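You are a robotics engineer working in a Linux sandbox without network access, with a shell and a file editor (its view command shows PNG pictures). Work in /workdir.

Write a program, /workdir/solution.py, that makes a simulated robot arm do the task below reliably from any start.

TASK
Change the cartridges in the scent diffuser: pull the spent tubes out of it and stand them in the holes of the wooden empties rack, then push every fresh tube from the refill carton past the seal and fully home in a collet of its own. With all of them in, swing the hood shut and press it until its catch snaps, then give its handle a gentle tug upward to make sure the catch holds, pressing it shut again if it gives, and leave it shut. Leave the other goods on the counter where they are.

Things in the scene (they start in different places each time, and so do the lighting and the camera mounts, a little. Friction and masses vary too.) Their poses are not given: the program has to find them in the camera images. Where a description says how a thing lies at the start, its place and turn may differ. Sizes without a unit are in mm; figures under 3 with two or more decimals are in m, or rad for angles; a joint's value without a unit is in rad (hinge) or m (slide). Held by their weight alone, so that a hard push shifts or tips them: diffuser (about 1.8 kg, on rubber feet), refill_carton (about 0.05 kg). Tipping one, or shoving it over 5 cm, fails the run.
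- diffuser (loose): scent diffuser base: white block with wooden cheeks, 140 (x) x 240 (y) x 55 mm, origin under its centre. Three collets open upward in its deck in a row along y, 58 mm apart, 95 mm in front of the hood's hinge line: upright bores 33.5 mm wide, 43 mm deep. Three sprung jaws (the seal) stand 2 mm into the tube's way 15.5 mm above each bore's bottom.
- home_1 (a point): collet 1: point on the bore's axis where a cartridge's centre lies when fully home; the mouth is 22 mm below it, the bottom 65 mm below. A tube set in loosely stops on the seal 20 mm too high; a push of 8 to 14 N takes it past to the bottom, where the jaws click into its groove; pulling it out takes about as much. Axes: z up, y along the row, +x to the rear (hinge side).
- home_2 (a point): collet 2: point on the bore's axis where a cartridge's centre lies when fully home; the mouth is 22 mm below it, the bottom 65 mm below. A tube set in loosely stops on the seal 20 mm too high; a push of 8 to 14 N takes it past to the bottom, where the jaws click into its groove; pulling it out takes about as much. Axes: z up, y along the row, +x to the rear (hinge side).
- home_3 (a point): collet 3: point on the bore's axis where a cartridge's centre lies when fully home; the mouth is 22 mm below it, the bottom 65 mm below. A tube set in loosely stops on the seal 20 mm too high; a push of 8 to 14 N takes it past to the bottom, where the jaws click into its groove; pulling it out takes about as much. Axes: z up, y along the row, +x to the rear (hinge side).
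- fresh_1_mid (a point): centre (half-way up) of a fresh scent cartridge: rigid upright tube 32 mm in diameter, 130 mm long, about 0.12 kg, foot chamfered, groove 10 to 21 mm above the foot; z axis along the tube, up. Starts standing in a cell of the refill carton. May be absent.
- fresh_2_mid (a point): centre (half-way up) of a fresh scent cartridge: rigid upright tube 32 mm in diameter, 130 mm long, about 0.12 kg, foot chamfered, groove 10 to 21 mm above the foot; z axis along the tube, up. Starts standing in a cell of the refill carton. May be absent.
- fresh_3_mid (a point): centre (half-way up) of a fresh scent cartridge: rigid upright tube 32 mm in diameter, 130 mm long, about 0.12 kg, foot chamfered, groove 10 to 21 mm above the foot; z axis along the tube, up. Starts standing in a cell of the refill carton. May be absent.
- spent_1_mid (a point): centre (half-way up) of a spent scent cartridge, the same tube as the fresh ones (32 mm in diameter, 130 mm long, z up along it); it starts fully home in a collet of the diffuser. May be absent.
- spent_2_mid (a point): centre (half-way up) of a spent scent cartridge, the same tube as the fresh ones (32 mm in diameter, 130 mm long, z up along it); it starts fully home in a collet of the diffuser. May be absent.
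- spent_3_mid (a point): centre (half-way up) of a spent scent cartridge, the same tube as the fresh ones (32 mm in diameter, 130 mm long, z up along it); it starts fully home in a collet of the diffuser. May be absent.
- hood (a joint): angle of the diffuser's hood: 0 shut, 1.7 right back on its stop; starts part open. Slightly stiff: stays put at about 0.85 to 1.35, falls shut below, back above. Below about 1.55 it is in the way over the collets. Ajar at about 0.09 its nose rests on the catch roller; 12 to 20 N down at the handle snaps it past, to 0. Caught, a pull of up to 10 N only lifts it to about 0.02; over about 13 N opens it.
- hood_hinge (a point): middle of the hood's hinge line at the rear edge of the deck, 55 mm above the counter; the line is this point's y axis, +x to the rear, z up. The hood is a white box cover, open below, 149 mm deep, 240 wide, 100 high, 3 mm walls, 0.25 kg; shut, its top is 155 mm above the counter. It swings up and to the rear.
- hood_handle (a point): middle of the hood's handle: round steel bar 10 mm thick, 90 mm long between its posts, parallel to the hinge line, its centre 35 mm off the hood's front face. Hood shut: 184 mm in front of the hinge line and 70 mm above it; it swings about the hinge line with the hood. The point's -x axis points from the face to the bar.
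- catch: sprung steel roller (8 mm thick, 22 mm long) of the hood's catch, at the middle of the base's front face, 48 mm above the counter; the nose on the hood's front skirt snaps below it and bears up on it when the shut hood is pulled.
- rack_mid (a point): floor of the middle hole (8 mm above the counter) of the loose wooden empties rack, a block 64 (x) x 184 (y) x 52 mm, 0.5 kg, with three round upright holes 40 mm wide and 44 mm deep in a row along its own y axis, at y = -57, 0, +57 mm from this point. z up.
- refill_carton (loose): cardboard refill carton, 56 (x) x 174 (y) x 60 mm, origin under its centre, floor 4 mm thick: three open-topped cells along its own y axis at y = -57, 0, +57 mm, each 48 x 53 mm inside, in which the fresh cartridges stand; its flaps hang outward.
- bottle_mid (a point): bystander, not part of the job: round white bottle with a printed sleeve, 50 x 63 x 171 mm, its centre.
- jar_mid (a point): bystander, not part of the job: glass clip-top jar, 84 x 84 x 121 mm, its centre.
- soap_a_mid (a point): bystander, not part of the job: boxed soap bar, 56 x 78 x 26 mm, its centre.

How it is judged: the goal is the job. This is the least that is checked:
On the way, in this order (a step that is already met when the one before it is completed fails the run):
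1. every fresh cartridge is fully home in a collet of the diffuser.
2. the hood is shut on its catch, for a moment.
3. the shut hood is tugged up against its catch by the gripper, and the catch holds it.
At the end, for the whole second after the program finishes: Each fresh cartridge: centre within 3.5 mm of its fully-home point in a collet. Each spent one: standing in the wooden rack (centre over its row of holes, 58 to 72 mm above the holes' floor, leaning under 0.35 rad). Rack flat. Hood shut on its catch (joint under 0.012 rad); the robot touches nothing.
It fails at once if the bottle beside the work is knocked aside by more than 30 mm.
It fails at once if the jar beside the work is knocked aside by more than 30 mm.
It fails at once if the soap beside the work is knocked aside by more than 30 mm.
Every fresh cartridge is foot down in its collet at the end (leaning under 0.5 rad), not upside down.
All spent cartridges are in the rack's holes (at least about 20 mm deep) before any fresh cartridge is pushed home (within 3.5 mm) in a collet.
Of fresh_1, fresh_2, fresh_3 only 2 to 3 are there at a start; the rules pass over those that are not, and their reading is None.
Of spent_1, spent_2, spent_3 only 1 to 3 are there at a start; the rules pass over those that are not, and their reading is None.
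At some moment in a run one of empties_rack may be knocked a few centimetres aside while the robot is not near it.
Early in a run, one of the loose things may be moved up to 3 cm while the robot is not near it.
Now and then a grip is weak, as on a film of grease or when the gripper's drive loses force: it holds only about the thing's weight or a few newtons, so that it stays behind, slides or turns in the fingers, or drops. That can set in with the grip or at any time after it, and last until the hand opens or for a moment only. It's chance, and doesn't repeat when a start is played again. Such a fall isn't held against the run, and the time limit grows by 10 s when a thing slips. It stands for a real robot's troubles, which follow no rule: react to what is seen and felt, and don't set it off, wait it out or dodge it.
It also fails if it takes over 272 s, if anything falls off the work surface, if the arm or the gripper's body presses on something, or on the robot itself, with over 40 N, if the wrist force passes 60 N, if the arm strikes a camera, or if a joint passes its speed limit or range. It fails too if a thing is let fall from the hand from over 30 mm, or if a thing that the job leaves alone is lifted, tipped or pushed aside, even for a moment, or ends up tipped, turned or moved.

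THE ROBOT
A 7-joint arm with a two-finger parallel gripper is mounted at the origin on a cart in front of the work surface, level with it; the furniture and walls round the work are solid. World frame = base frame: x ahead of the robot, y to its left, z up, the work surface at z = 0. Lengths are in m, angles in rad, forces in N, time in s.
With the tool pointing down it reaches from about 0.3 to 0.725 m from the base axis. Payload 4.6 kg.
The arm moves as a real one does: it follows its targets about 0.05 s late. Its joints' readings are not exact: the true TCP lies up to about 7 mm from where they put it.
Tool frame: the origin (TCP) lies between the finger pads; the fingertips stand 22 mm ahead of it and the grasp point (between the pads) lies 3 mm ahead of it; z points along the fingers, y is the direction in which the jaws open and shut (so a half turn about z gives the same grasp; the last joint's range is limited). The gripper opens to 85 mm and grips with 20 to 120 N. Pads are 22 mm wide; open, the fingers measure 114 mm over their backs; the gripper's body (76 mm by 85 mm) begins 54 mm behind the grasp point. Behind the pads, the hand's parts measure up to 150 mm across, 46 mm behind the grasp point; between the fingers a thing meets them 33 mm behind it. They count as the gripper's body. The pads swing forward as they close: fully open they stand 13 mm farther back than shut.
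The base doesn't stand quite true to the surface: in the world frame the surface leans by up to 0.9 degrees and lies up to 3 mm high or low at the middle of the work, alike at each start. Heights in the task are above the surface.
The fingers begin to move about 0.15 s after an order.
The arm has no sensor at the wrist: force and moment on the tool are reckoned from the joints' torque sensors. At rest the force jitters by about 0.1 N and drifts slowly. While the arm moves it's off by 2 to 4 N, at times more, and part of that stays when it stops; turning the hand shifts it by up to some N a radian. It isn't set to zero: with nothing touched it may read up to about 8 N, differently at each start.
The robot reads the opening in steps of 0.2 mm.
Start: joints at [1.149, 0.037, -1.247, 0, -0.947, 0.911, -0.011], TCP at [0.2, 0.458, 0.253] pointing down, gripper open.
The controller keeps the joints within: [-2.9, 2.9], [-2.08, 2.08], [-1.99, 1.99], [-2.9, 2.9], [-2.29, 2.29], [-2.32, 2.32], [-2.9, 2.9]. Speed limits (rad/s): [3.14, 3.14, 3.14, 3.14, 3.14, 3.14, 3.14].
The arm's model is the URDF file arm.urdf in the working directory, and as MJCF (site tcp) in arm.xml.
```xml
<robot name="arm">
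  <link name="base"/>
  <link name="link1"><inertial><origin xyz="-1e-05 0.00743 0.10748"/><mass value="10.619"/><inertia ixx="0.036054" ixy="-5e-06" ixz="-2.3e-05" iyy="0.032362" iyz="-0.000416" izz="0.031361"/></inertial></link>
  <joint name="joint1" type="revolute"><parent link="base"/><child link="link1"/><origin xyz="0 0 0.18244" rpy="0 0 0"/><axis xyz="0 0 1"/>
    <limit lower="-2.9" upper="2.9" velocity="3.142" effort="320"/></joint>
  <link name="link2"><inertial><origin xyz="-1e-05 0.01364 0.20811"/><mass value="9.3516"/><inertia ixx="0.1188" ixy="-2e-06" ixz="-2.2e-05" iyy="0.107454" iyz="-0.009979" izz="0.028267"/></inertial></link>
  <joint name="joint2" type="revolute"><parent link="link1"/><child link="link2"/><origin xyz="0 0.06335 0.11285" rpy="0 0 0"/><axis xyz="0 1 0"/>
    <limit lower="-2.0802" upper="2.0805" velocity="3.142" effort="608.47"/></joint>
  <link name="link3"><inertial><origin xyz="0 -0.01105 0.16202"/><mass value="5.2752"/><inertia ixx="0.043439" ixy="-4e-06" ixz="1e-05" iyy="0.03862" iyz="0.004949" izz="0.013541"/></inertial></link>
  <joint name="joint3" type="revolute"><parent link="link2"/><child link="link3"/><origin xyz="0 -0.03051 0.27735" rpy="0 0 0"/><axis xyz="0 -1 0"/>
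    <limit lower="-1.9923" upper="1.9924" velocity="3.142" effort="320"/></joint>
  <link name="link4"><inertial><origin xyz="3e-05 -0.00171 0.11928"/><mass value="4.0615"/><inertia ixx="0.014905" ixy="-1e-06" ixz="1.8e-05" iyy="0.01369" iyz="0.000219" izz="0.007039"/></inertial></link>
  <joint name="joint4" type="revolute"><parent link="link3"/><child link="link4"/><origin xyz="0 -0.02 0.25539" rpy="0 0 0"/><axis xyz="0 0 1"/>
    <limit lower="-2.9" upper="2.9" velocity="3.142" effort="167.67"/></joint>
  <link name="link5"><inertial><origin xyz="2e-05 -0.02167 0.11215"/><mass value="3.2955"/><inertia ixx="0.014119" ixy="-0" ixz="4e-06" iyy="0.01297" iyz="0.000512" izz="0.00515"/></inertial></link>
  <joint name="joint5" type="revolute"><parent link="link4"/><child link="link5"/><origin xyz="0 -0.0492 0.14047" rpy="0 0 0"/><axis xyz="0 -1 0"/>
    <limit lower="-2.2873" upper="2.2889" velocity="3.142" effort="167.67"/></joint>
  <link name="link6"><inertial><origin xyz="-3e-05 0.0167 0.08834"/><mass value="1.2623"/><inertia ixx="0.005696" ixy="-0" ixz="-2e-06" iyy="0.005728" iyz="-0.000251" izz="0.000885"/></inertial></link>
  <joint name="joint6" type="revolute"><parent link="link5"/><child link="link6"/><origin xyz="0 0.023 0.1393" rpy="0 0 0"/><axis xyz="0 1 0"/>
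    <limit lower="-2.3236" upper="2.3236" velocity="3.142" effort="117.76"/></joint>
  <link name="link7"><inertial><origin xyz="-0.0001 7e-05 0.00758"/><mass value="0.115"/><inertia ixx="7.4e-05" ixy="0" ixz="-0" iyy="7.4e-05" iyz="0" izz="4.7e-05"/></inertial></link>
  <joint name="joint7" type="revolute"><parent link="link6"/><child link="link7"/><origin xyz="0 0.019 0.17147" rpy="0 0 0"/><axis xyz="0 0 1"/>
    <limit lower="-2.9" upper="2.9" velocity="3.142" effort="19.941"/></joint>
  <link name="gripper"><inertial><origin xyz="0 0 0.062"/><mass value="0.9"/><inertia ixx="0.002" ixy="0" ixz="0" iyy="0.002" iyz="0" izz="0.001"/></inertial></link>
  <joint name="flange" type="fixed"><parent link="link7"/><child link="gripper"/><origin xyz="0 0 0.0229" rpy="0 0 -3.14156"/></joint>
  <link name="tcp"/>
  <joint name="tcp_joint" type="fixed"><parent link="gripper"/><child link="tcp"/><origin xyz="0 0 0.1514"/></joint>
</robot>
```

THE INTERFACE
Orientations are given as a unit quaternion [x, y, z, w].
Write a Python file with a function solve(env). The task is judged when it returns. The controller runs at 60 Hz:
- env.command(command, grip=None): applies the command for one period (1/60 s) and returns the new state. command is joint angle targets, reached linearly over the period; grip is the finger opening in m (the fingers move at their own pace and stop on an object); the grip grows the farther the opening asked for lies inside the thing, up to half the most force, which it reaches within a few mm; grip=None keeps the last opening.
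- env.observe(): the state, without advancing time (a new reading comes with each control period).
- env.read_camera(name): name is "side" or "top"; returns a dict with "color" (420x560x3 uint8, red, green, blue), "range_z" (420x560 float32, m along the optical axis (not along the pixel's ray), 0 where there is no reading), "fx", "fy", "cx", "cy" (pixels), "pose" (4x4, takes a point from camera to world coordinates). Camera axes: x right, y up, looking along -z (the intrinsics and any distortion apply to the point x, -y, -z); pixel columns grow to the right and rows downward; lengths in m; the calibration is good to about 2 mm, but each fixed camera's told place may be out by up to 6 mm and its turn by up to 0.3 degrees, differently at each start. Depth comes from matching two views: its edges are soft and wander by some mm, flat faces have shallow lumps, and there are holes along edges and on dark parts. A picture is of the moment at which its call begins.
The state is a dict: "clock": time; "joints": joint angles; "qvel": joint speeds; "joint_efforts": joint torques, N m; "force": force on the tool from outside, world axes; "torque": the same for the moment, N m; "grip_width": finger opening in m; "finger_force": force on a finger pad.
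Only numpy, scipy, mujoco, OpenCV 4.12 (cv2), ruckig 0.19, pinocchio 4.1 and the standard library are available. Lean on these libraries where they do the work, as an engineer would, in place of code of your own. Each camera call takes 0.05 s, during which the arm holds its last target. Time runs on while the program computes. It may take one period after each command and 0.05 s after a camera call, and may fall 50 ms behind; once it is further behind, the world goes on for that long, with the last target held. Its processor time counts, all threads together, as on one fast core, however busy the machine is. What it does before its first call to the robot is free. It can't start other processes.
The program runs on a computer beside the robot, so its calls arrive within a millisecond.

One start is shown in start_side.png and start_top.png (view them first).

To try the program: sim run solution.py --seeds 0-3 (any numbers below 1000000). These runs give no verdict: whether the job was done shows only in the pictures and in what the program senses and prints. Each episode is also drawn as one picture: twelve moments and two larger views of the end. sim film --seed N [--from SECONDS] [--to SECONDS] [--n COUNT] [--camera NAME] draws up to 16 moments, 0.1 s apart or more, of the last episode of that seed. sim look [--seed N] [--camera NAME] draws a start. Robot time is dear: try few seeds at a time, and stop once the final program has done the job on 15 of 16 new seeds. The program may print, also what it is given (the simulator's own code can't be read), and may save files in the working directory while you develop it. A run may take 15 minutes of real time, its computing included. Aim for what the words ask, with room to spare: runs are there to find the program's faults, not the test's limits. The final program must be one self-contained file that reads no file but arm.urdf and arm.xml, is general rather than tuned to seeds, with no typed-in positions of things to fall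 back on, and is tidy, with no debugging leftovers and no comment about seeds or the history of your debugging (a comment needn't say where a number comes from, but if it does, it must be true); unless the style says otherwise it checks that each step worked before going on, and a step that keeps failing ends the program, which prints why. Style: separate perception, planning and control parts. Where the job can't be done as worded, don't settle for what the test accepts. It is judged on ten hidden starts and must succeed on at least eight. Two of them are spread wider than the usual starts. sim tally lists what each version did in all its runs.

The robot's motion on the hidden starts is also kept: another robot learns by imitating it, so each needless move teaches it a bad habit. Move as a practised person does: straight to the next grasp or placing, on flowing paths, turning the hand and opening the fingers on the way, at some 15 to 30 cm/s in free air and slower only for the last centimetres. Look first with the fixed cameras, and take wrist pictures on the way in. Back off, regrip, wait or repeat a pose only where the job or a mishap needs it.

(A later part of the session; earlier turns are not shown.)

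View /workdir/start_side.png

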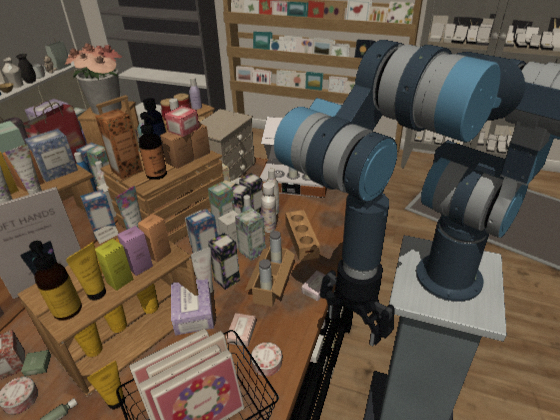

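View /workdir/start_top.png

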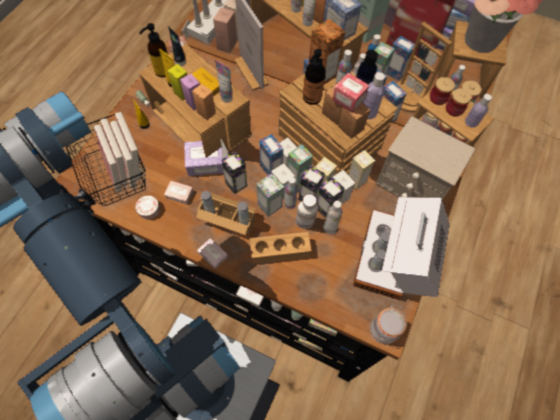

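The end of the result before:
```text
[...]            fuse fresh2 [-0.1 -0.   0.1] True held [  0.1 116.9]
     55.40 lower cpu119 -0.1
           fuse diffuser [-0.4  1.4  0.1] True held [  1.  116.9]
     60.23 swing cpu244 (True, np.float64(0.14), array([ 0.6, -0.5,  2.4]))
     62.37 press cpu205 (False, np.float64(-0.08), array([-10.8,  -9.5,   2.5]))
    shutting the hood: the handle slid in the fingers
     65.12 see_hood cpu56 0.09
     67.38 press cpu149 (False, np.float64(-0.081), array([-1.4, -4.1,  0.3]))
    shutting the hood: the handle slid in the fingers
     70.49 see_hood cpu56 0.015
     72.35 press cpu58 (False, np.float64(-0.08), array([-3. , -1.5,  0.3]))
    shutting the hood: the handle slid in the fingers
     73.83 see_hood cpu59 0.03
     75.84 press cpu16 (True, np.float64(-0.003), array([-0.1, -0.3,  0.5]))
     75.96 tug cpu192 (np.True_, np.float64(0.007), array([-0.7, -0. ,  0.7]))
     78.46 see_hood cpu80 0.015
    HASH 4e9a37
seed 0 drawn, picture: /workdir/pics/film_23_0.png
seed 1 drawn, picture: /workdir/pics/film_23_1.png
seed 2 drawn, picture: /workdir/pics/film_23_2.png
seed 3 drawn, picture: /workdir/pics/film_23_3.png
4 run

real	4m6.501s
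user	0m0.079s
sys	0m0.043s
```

```bash
cd /workdir; cat > w.py <<'E'
from pl import *
import sys
r=L(sys.argv[1]);t0,t1=(float(sys.argv[2]),float(sys.argv[3])) if len(sys.argv)>2 else (None,None)
v=np.linalg.norm(np.gradient(r['p'],r['clock'],axis=0),axis=1)
plot(r['clock'],[('F',r['force']),('speed',v),('z',1e3*np.c_[r['p'][:,2],r['pc'][:,2]]),('qd',r['qvel']),('w,ff',np.c_[r['grip_width']*1e3,r['finger_force']])],sys.argv[4] if len(sys.argv)>4 else 'pics/a.png',t0,t1,W=1900)
E
python w.py a_3 58 79 pics/a.png; python w.py a_0 0.01 60 pics/b.png; python - <<'E'
from pl import *
for n in L('a_1')['notes']:
    if isinstance(n,str) and float(n.split()[0])<31 or isinstance(n,str) and 'held' in n: print(n)
E
```

View /workdir/pics/a.png

View /workdir/pics/b.png

View /workdir/pics/film_23_3.png

```text
  0.24 see_hood cpu27 1.035
  0.37 check_collets cpu4 {0, 1, 2}
  0.53 see_hand cpu24 True
  0.00 survey cpu1295 ({0, 1}, {0, 1, 2}, array([  567.8,  -277.7, -1196.6,  1029. ]))
  0.53 handle_grip cpu8 
  0.53 route cpu15 
  4.06 see_hand cpu19 True
  4.06 see_diffuser cpu24 
  4.83 close_on cpu26 (True, 0.009106, 19)
  5.17 swing cpu127 (True, np.float64(1.645), array([-0.1, -0.1,  0.5]))
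  6.58 see_hand cpu26 True
  6.58 see_hood cpu59 1.68
  6.58 check_collets cpu4 {0, 1, 2}
  6.58 see_rack cpu28 
  6.76 tube_grip cpu7 
  6.76 tube_grip cpu8 
  6.76 tube_grip cpu6 
  6.76 route cpu12 
  8.71 close_on cpu39 (True, 0.030771999999999997, 59)
  9.34 tube_grip cpu7 
  9.34 tube_grip cpu8 
  9.34 tube_grip cpu4 
  9.34 route cpu12 
 11.16 see_hand cpu15 True
 11.16 see_hood cpu32 1.725
 11.16 see_diffuser cpu24 
 11.16 see_carton cpu98 
 11.22 tube_grip cpu9 
 11.22 tube_grip cpu4 
 11.22 tube_grip cpu8 
 11.22 route cpu12 
 12.43 close_on cpu23 (True, 0.030458, 59)
 12.87 tube_grip cpu8 
 12.87 tube_grip cpu4 
 12.87 tube_grip cpu8 
 12.87 route cpu11 
 15.77 see_hand cpu19 True
 15.77 see_rack cpu12 
 15.77 see_held_tube cpu12 [ -0.1 124.5]
 16.47 lower cpu61 1.8
 17.63 check_collets cpu3 {0, 1}
 17.63 see_carton cpu42 
 17.77 tube_grip cpu6 
 17.77 tube_grip cpu8 
 17.77 route cpu8 
 20.68 close_on cpu28 (True, 0.030771999999999997, 59)
 21.12 tube_grip cpu8 
 21.12 tube_grip cpu4 
 21.12 route cpu8 
 24.28 see_hand cpu15 True
 24.28 see_rack cpu8 
 24.28 see_held_tube cpu12 [  0.4 116.6]
 25.33 lower cpu70 -3.4
 26.78 check_collets cpu3 {0}
 26.78 see_carton cpu44 
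 26.92 tube_grip cpu6 
 26.92 route cpu8 
 30.32 close_on cpu25 (True, 0.030771999999999997, 59)
 30.75 tube_grip cpu7 
 30.75 route cpu8 
 33.98 see_held_tube cpu12 [  0.2 117.3]
 41.80 see_held_tube cpu12 [ -0.4 116.9]
 48.87 see_held_tube cpu27 [ -0.2 116.9]
```

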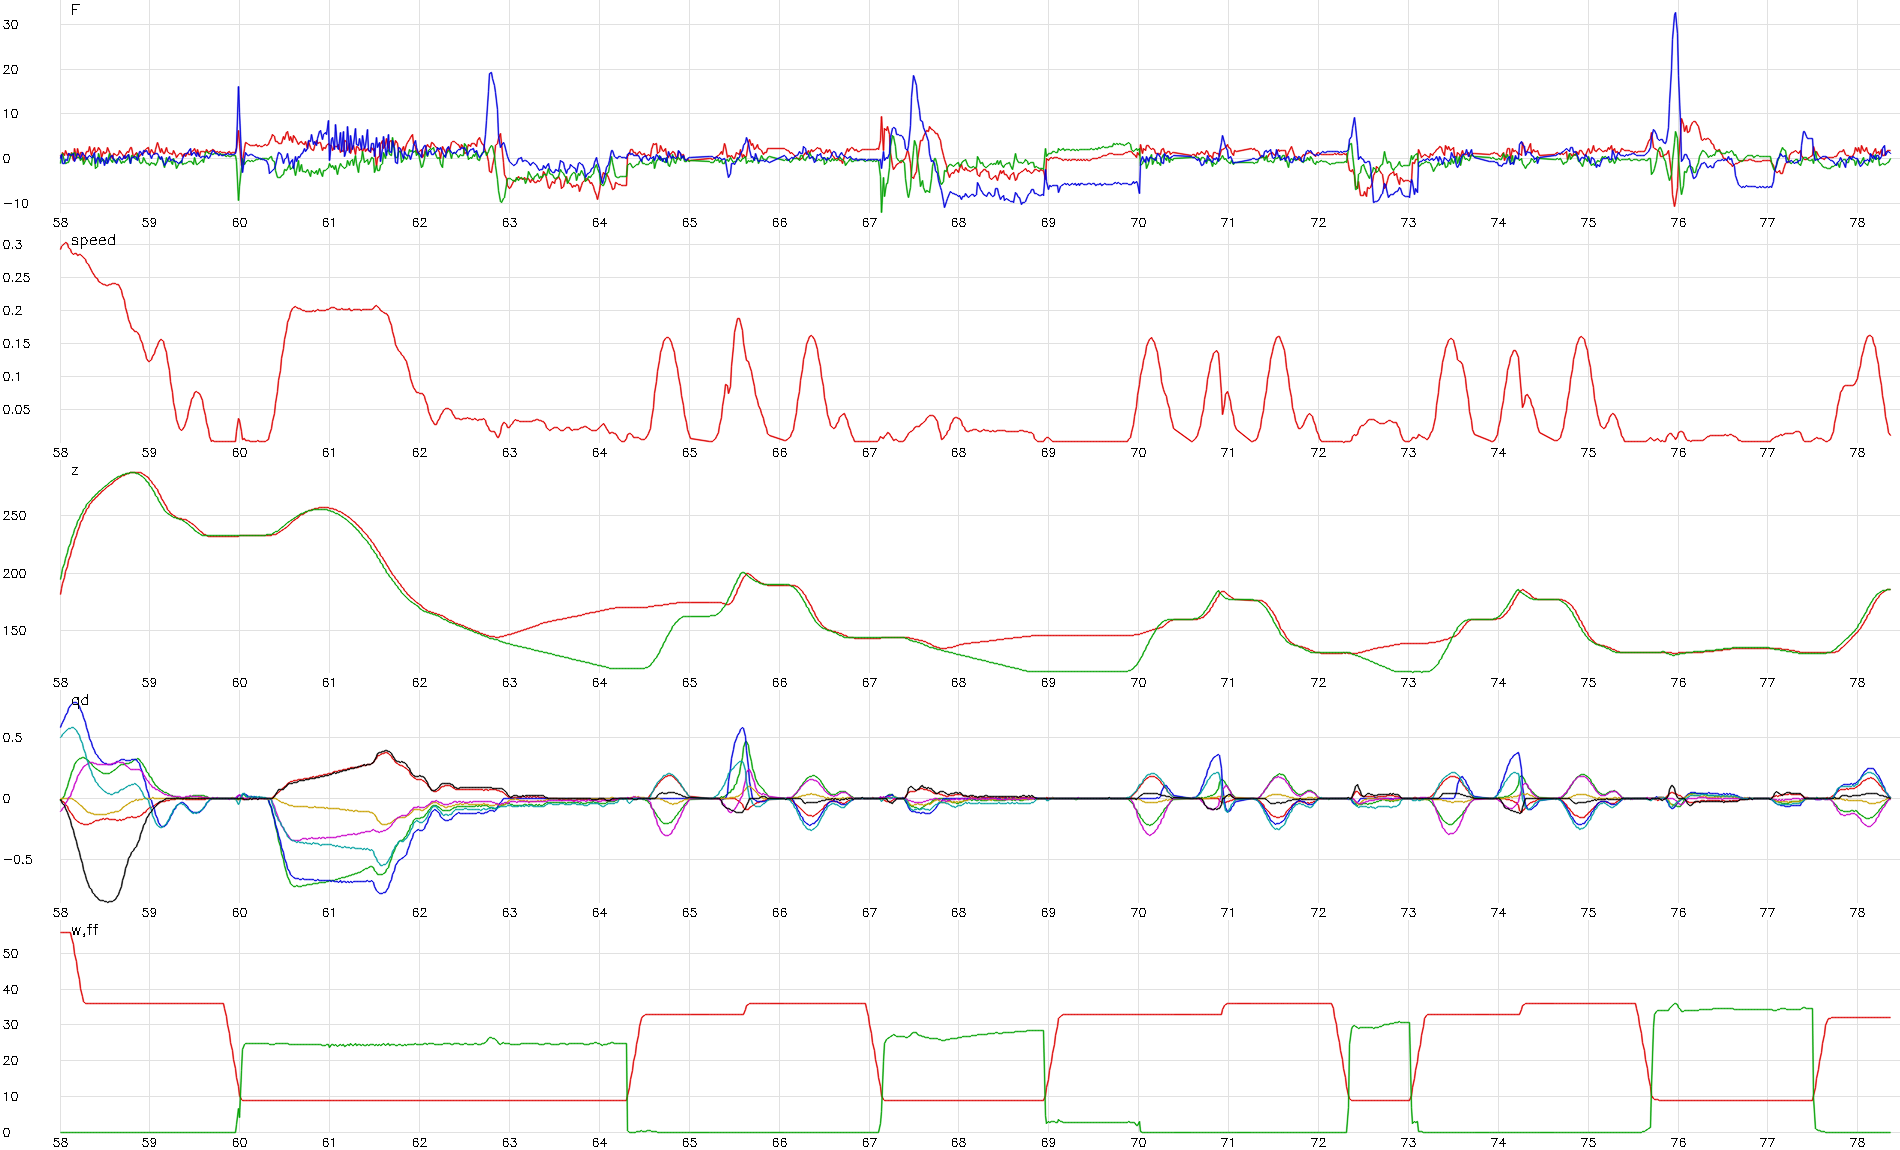

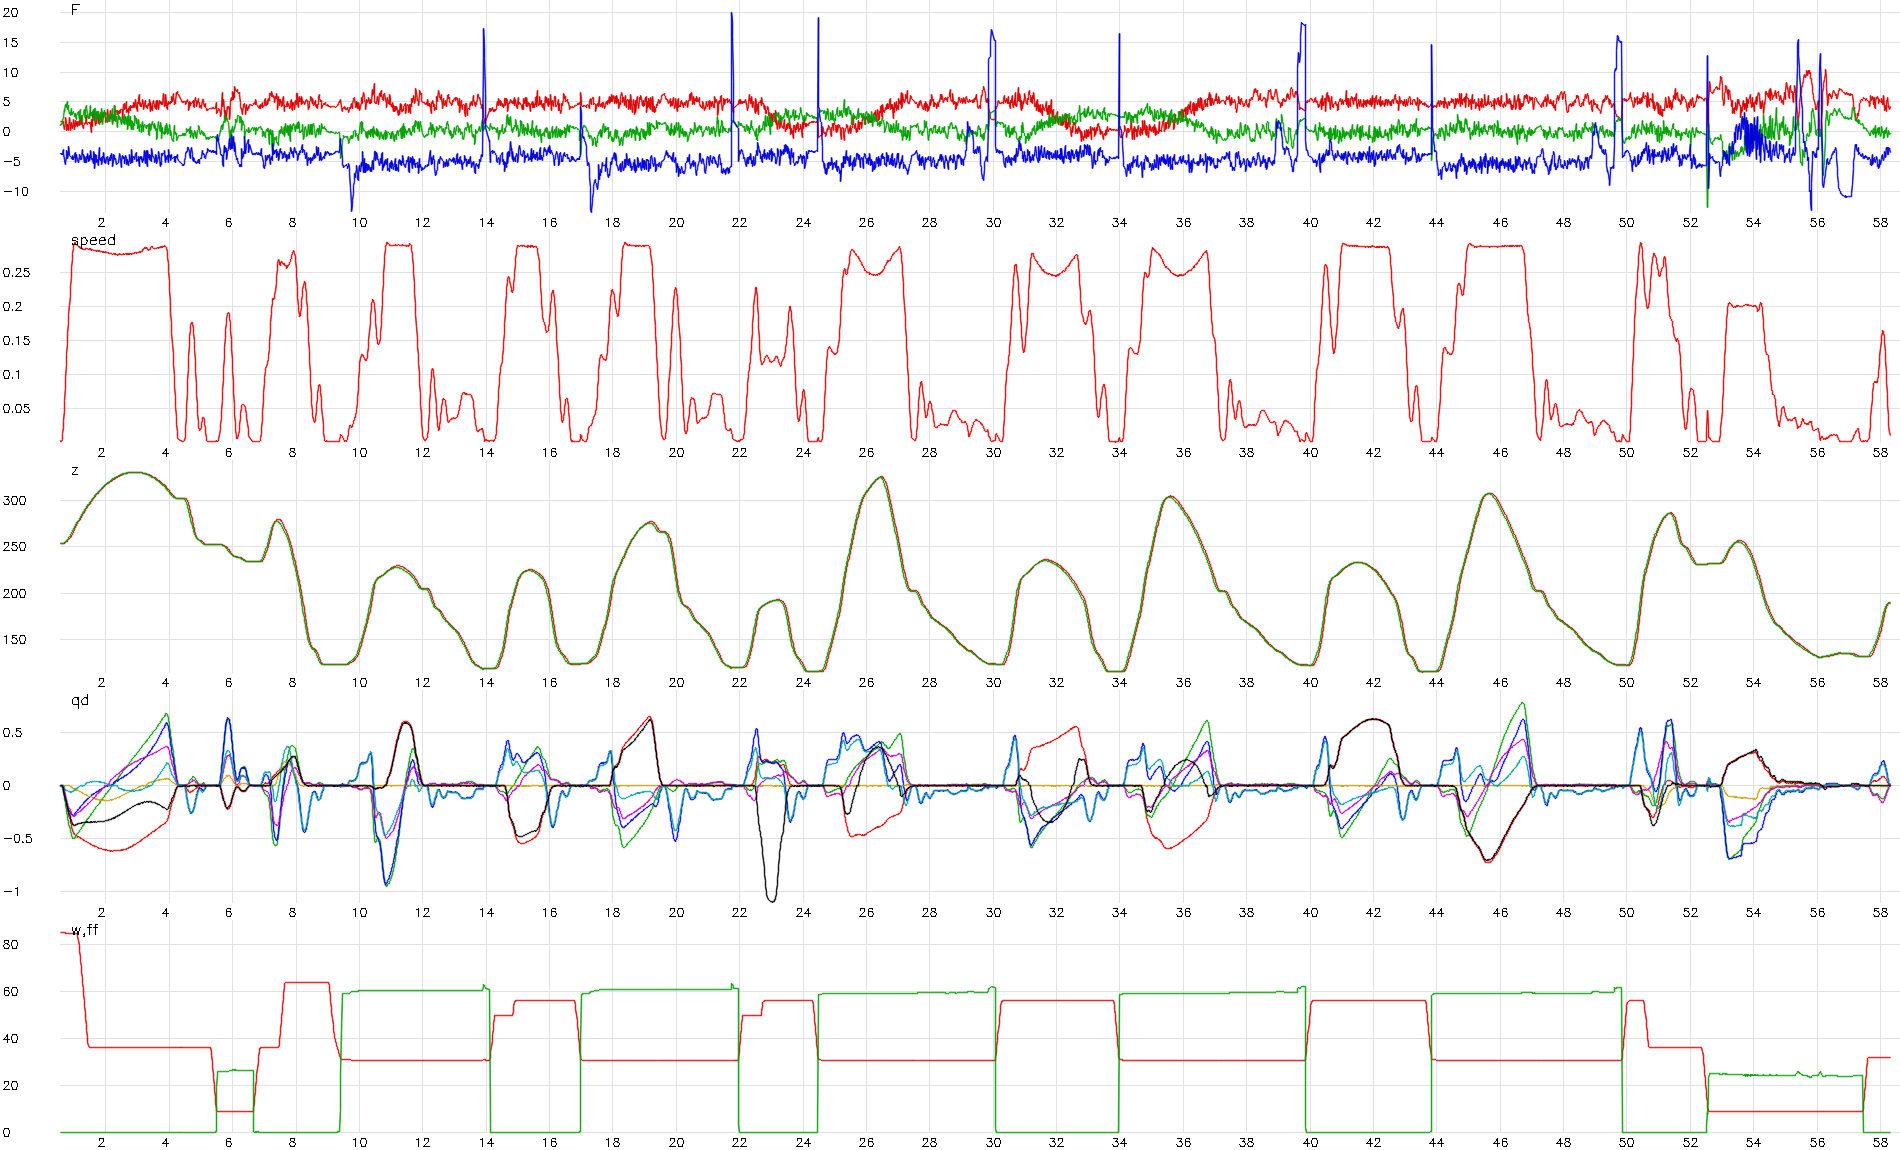

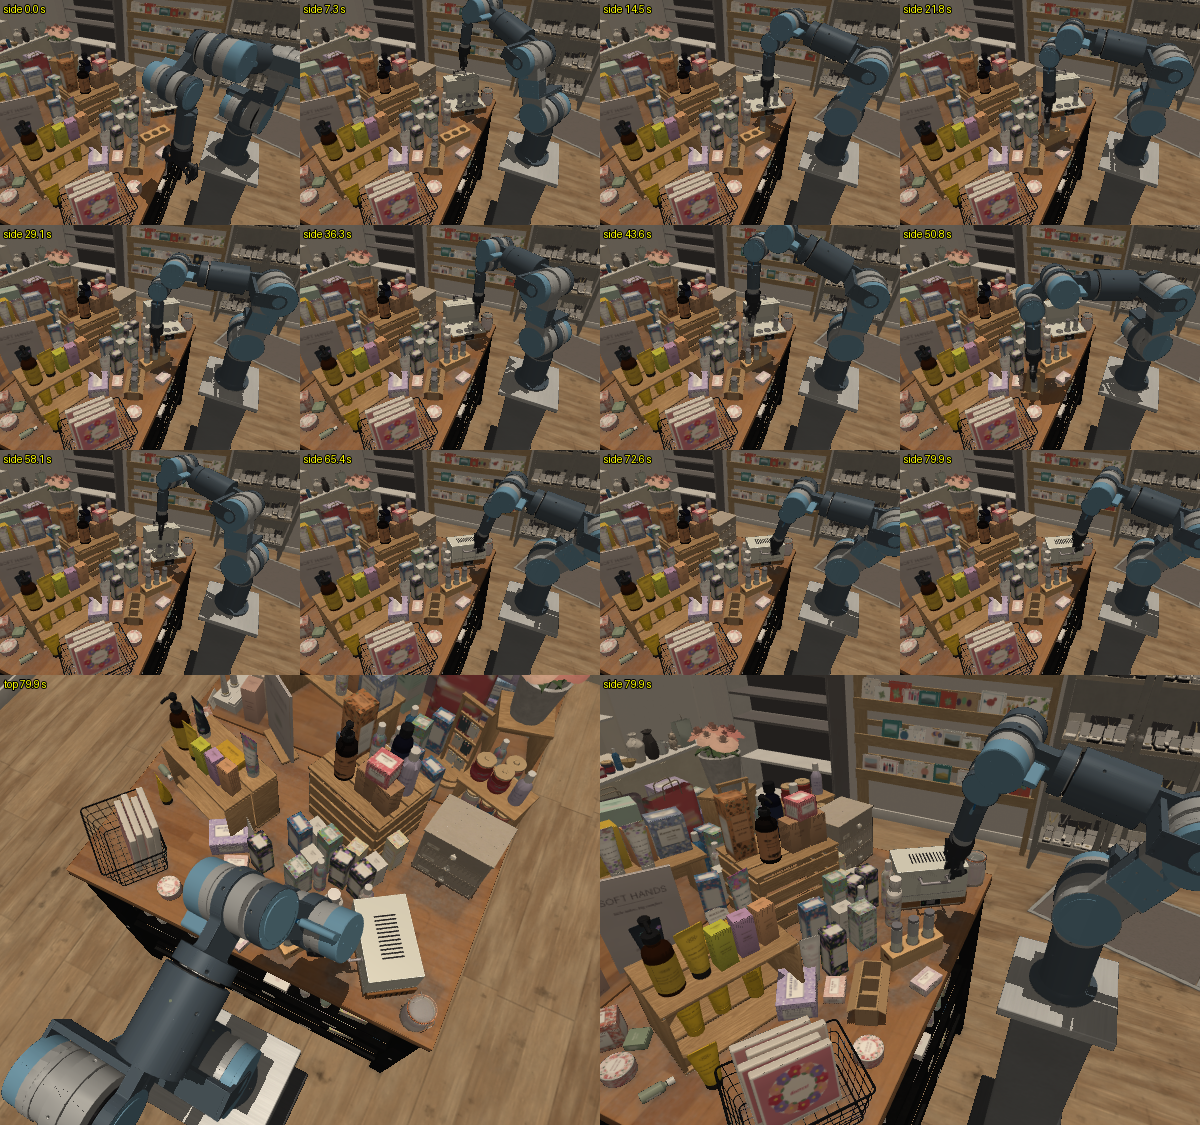

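```bash
cd /workdir; python - <<'E'
from pl import *
np.set_printoptions(precision=2,suppress=True)
for s in range(4):
    r=L(f'a_{s}');print(r['qc'].min(0),r['qc'].max(0),r['qc'][r['qc'][:,2].argmin()])
s=open('solution.py').read()
def rep(a,b,n=1):
    global s
    assert s.count(a)>=1,a
    s=s.replace(a,b)
rep('import ruckig\n','')
a=s.index('    def inverse(');b=s.index('# -------------------------------------------------------------------------------------- perception')
s=s[:a]+'''    def inverse(self, q, position, axes):
        """Joints near q for a tool pose. The spare freedom shares the arm's bend between joints 3 and 5,
        and hands it on to joint 5 as joint 3 nears its limit."""
        jacobian = np.zeros((6, 7))
        for _ in range(2):
            p, r = self.forward(q)
            mujoco.mj_comPos(self.model, self.data)
            mujoco.mj_jacSite(self.model, self.data, jacobian[:3], jacobian[3:], 0)
            error = np.r_[position - p, cv2.Rodrigues(axes @ r.T)[0].ravel()]
            folded = max(-q[2] - 1.3, 0)
            imbalance = q[4] - 0.75 * q[2] + 3 * folded ** 2
            slope = np.array([0, 0, -0.75 - 6 * folded, 0, 1, 0, 0])
            rows = np.vstack([jacobian, 0.1 * slope])
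            wanted = np.r_[error, -0.1 * imbalance * min(0.1, 10 * np.linalg.norm(error))]
            q = q + np.linalg.solve(rows.T @ rows + 1e-5 * np.eye(7), rows.T @ wanted)
        return q


'''+s[b:]
# timing
a=s.index('class Path:');b=s.index('def upper_hull')
s=s[:a]+'''def timing(way, limit, end_speed=0.0, acceleration=0.8):
    """The way covered at each control period, from rest, under a speed limit given along the way."""
    squared = np.r_[0.0, limit[1:-1], end_speed] ** 2
    gain = 2 * acceleration * way
    squared = np.minimum.accumulate(squared - gain) + gain
    squared = np.minimum.accumulate((squared + gain)[::-1])[::-1] - gain
    speed = np.sqrt(np.maximum(squared, 0))
    times = np.r_[0, np.cumsum(2 * np.diff(way) / np.maximum(speed[1:] + speed[:-1], 1e-6))]
    ticks = np.arange(-3 * DT, times[-1] + 8 * DT, DT)
    covered = np.interp(ticks, times, way) + end_speed * np.maximum(ticks - times[-1], 0)
    covered = gaussian_filter1d(covered, 2.0, mode="nearest", truncate=2.0)
    return np.minimum(covered[:np.searchsorted(covered, way[-1] - 1e-6) + 1], way[-1])


class Path:
    """Hand poses along a rounded polyline, one for each control period."""

    SPEED, SIDEWAYS = 0.28, 1.6                      # m/s, m/s^2
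    METRIC = np.array([1, 1, 1, 0.15, 0.3, 0.3])     # turns count as way, too
    STEP = 0.001

    def __init__(self, corners, rounding=0.022, slow_start=(), slow_end=(), end_speed=0.0):
        """slow_start and slow_end are (length, speed) pairs, counted from that end of the path."""
        corners = np.array(corners)
        way = self._way(corners)
        poses = self._at(np.linspace(0, way[-1], max(5, round(way[-1] / self.STEP))), way, corners)
        pad = round(4 * rounding / self.STEP) + 1
        poses = np.pad(poses, ((pad, pad), (0, 0)), "reflect", reflect_type="odd")
        poses = gaussian_filter1d(poses, rounding / self.STEP, axis=0)[pad:-pad]
        way = self._way(poses)
        bend = np.linalg.norm(np.gradient(np.gradient(poses[:, :3], way, axis=0), way, axis=0), axis=1)
        limit = np.minimum(self.SPEED, np.sqrt(self.SIDEWAYS / np.maximum(bend, 1e-6)))
        for distance, zones in ((way, slow_start), (way[-1] - way, slow_end)):
            for length, speed in zones:
                limit = np.where(distance <= length, np.minimum(limit, speed), limit)
        self.way = timing(way, limit, end_speed)
        self.poses = self._at(self.way, way, poses)

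    def _way(self, poses):
        return np.r_[0, np.cumsum(np.linalg.norm(np.diff(poses, axis=0) * self.METRIC, axis=1) + 1e-9)]

    @staticmethod
    def _at(ticks, way, poses):
        return np.stack([np.interp(ticks, way, column) for column in poses.T], 1)

    def braking_from(self, index, periods=15):
        """Poses that come to rest along the path."""
        ticks = index + np.cumsum(np.linspace(1, 0, periods))
        return self._at(ticks, np.arange(len(self.poses)), self.poses)


'''+s[b:]
a=s.index('    def glide(');b=s.index('    def close_on(')
s=s[:a]+'''    def follow(self, path, opening=None, pulling=0.0):
        """Run along a path, setting the fingers once under way; larger forces are allowed over the first `pulling`."""
        for index, (way, pose) in enumerate(zip(path.way, path.poses)):
            if opening is not None and way > min(0.06, path.way[-1] / 3):
                self.opening = opening
            try:
                self.step(pose)
            except LostGrip:
                for pose in path.braking_from(index):
                    self.step(pose)
                raise
            jolt = np.linalg.norm(self.force() - np.median(self.forces, 0))
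            if jolt > (35 if way < pulling else 13):
                self.stop()
                raise Bump("the hand met something")

'''+s[b:]
rep('''        self.opening = min(self.opening, width + 2 * doubt)
        for _ in range(120):
            if self.state["grip_width"] < width + 2 * doubt + 0.025:
                self.opening = max(self.opening - 0.045 * DT, final)
''','''        for _ in range(120):
            self.opening = max(self.opening - (0.14 if self.opening > width + 2 * doubt else 0.045) * DT, final)
''')
rep('''        length = abs(goal - start) * self.radius
        for way in self.control.glide(length, lambda w: np.clip(np.sqrt(0.8 * max(length - 0.008 - w, 0)), 0.05, 0.2), end_speed):
''','''        ways = np.linspace(0, abs(goal - start) * self.radius, 100)
        for way in timing(ways, np.where(ways < ways[-1] - 0.006, 0.2, 0.05), end_speed, acceleration=0.5):
''')
rep('BAR_AHEAD = 0.007','BAR_AHEAD = 0.005')
rep('for lean in (0.4, 0.28)','for lean in (0.42, 0.33)')
rep('def tug(self, pull=7.0)','def tug(self, pull=7.5)')
open('solution.py','w').write(s)
E
cat > v.py <<'E'
import solution as S,numpy as np
np.set_printoptions(precision=2,suppress=True)
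A=S.Arm();q0=np.array([1.149,.037,-1.247,0,-.947,.911,-.011])
def go(q,a,b):
    m=0
    for u in np.linspace(0,1,150):
        p=a+(b-a)*u;qn=A.inverse(q,p[:3],S.tool_axes(p));m=max(m,abs(qn-q).max()*60);q=qn
    return q,m,np.linalg.norm(A.forward(q)[0]-p[:3])*1e3
a=np.array([.2,.458,.253,-.41,0,0]);mid=np.array([.45,0,.25,-1,0,0]);q,m,e=go(q0,a,mid);print(q,m,e)
for c,y in[((.48,-.257),-.89),((.47,-.235),-.76),((.5,-.27),-.44),((.44,-.2),-.6),((.42,-.18),-.4),((.56,-.31),-1.5)]:
    xd=S.rot_z(y)[:,0];p=np.r_[np.array(c)-.114*xd[:2]-.025*xd[:2],.19,y,.42*xd[1],-.42*xd[0]];print(c,*go(q,mid,p))
for r,z in[(.33,.12),(.72,.24),(.7,.3),(.6,.33)]: print(r,z,*go(q,mid,np.array([r,0,z,-1,0,0])))
E
python v.py
```

```text
[-0.65 -0.37 -1.76 -0.24 -1.16  0.54 -1.11] [ 1.15  0.64 -0.66  0.   -0.52  1.2   0.19] [ 0.05 -0.23 -1.76 -0.   -1.06  0.56 -0.31]
[-0.57 -0.33 -1.64 -0.37 -1.14  0.5  -1.52] [ 1.15  0.63 -0.67  0.01 -0.52  1.14  0.19] [-0.04 -0.01 -1.64 -0.37 -0.87  0.5  -0.36]
[-0.71 -0.35 -1.69 -0.39 -1.15  0.56 -1.06] [ 1.15  0.7  -0.64  0.   -0.5   1.21  0.39] [-0.23 -0.15 -1.69 -0.   -1.04  0.56 -0.91]
[-0.59 -0.63 -2.09 -0.3  -1.29  0.16 -1.24] [ 1.15  0.46 -0.83  0.   -0.64  1.07  1.09] [-0.12 -0.57 -2.09 -0.29 -1.11  0.23 -0.78]
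[-0.01 -0.11 -1.37 -0.   -1.05  0.83 -0.58] 0.5319807903290674 3.463049906848107e-06
(0.48, -0.257) [-0.01 -0.32 -1.69 -0.32 -1.73 -0.24 -0.71] 0.6171625703776951 3.488221015221456e-06
(0.47, -0.235) [-0.05 -0.38 -1.74 -0.27 -1.88 -0.41 -0.87] 0.7644208737337632 6.86863581194196e-06
(0.5, -0.27) [-0.6  -0.37 -1.71  0.07 -1.78 -0.39 -1.73] 0.6573346327785545 4.878239684389733e-06
(0.44, -0.2) [-0.12 -0.47 -1.81 -0.19 -2.14 -0.71 -1.1 ] 1.1670181940282753 3.8186498178629205e-05
(0.42, -0.18) [-0.46 -0.52 -1.86  0.02 -2.34 -0.96 -1.63] 1.7507940767415153 0.0002582777276304496
(0.56, -0.31) [ 0.02  0.21 -1.28 -0.42 -0.96  0.67 -0.08] 0.23402345120842938 9.584631357633975e-08
0.33 0.12 [-0.02 -0.21 -1.69 -0.   -1.71 -0.04 -0.59] 0.4654663775011182 1.8951672165832107e-06
0.72 0.24 [-0.01  0.81 -0.48  0.   -0.36  1.49 -0.58] 0.6604374273015745 3.0470427950047654e-05
0.7 0.3 [-0.01  0.76 -0.43  0.   -0.33  1.62 -0.58] 0.7221951581682129 4.46321149178974e-05
0.6 0.33 [-0.01  0.36 -0.82  0.   -0.61  1.35 -0.58] 0.2835475588297398 1.8245823957115863e-06
```

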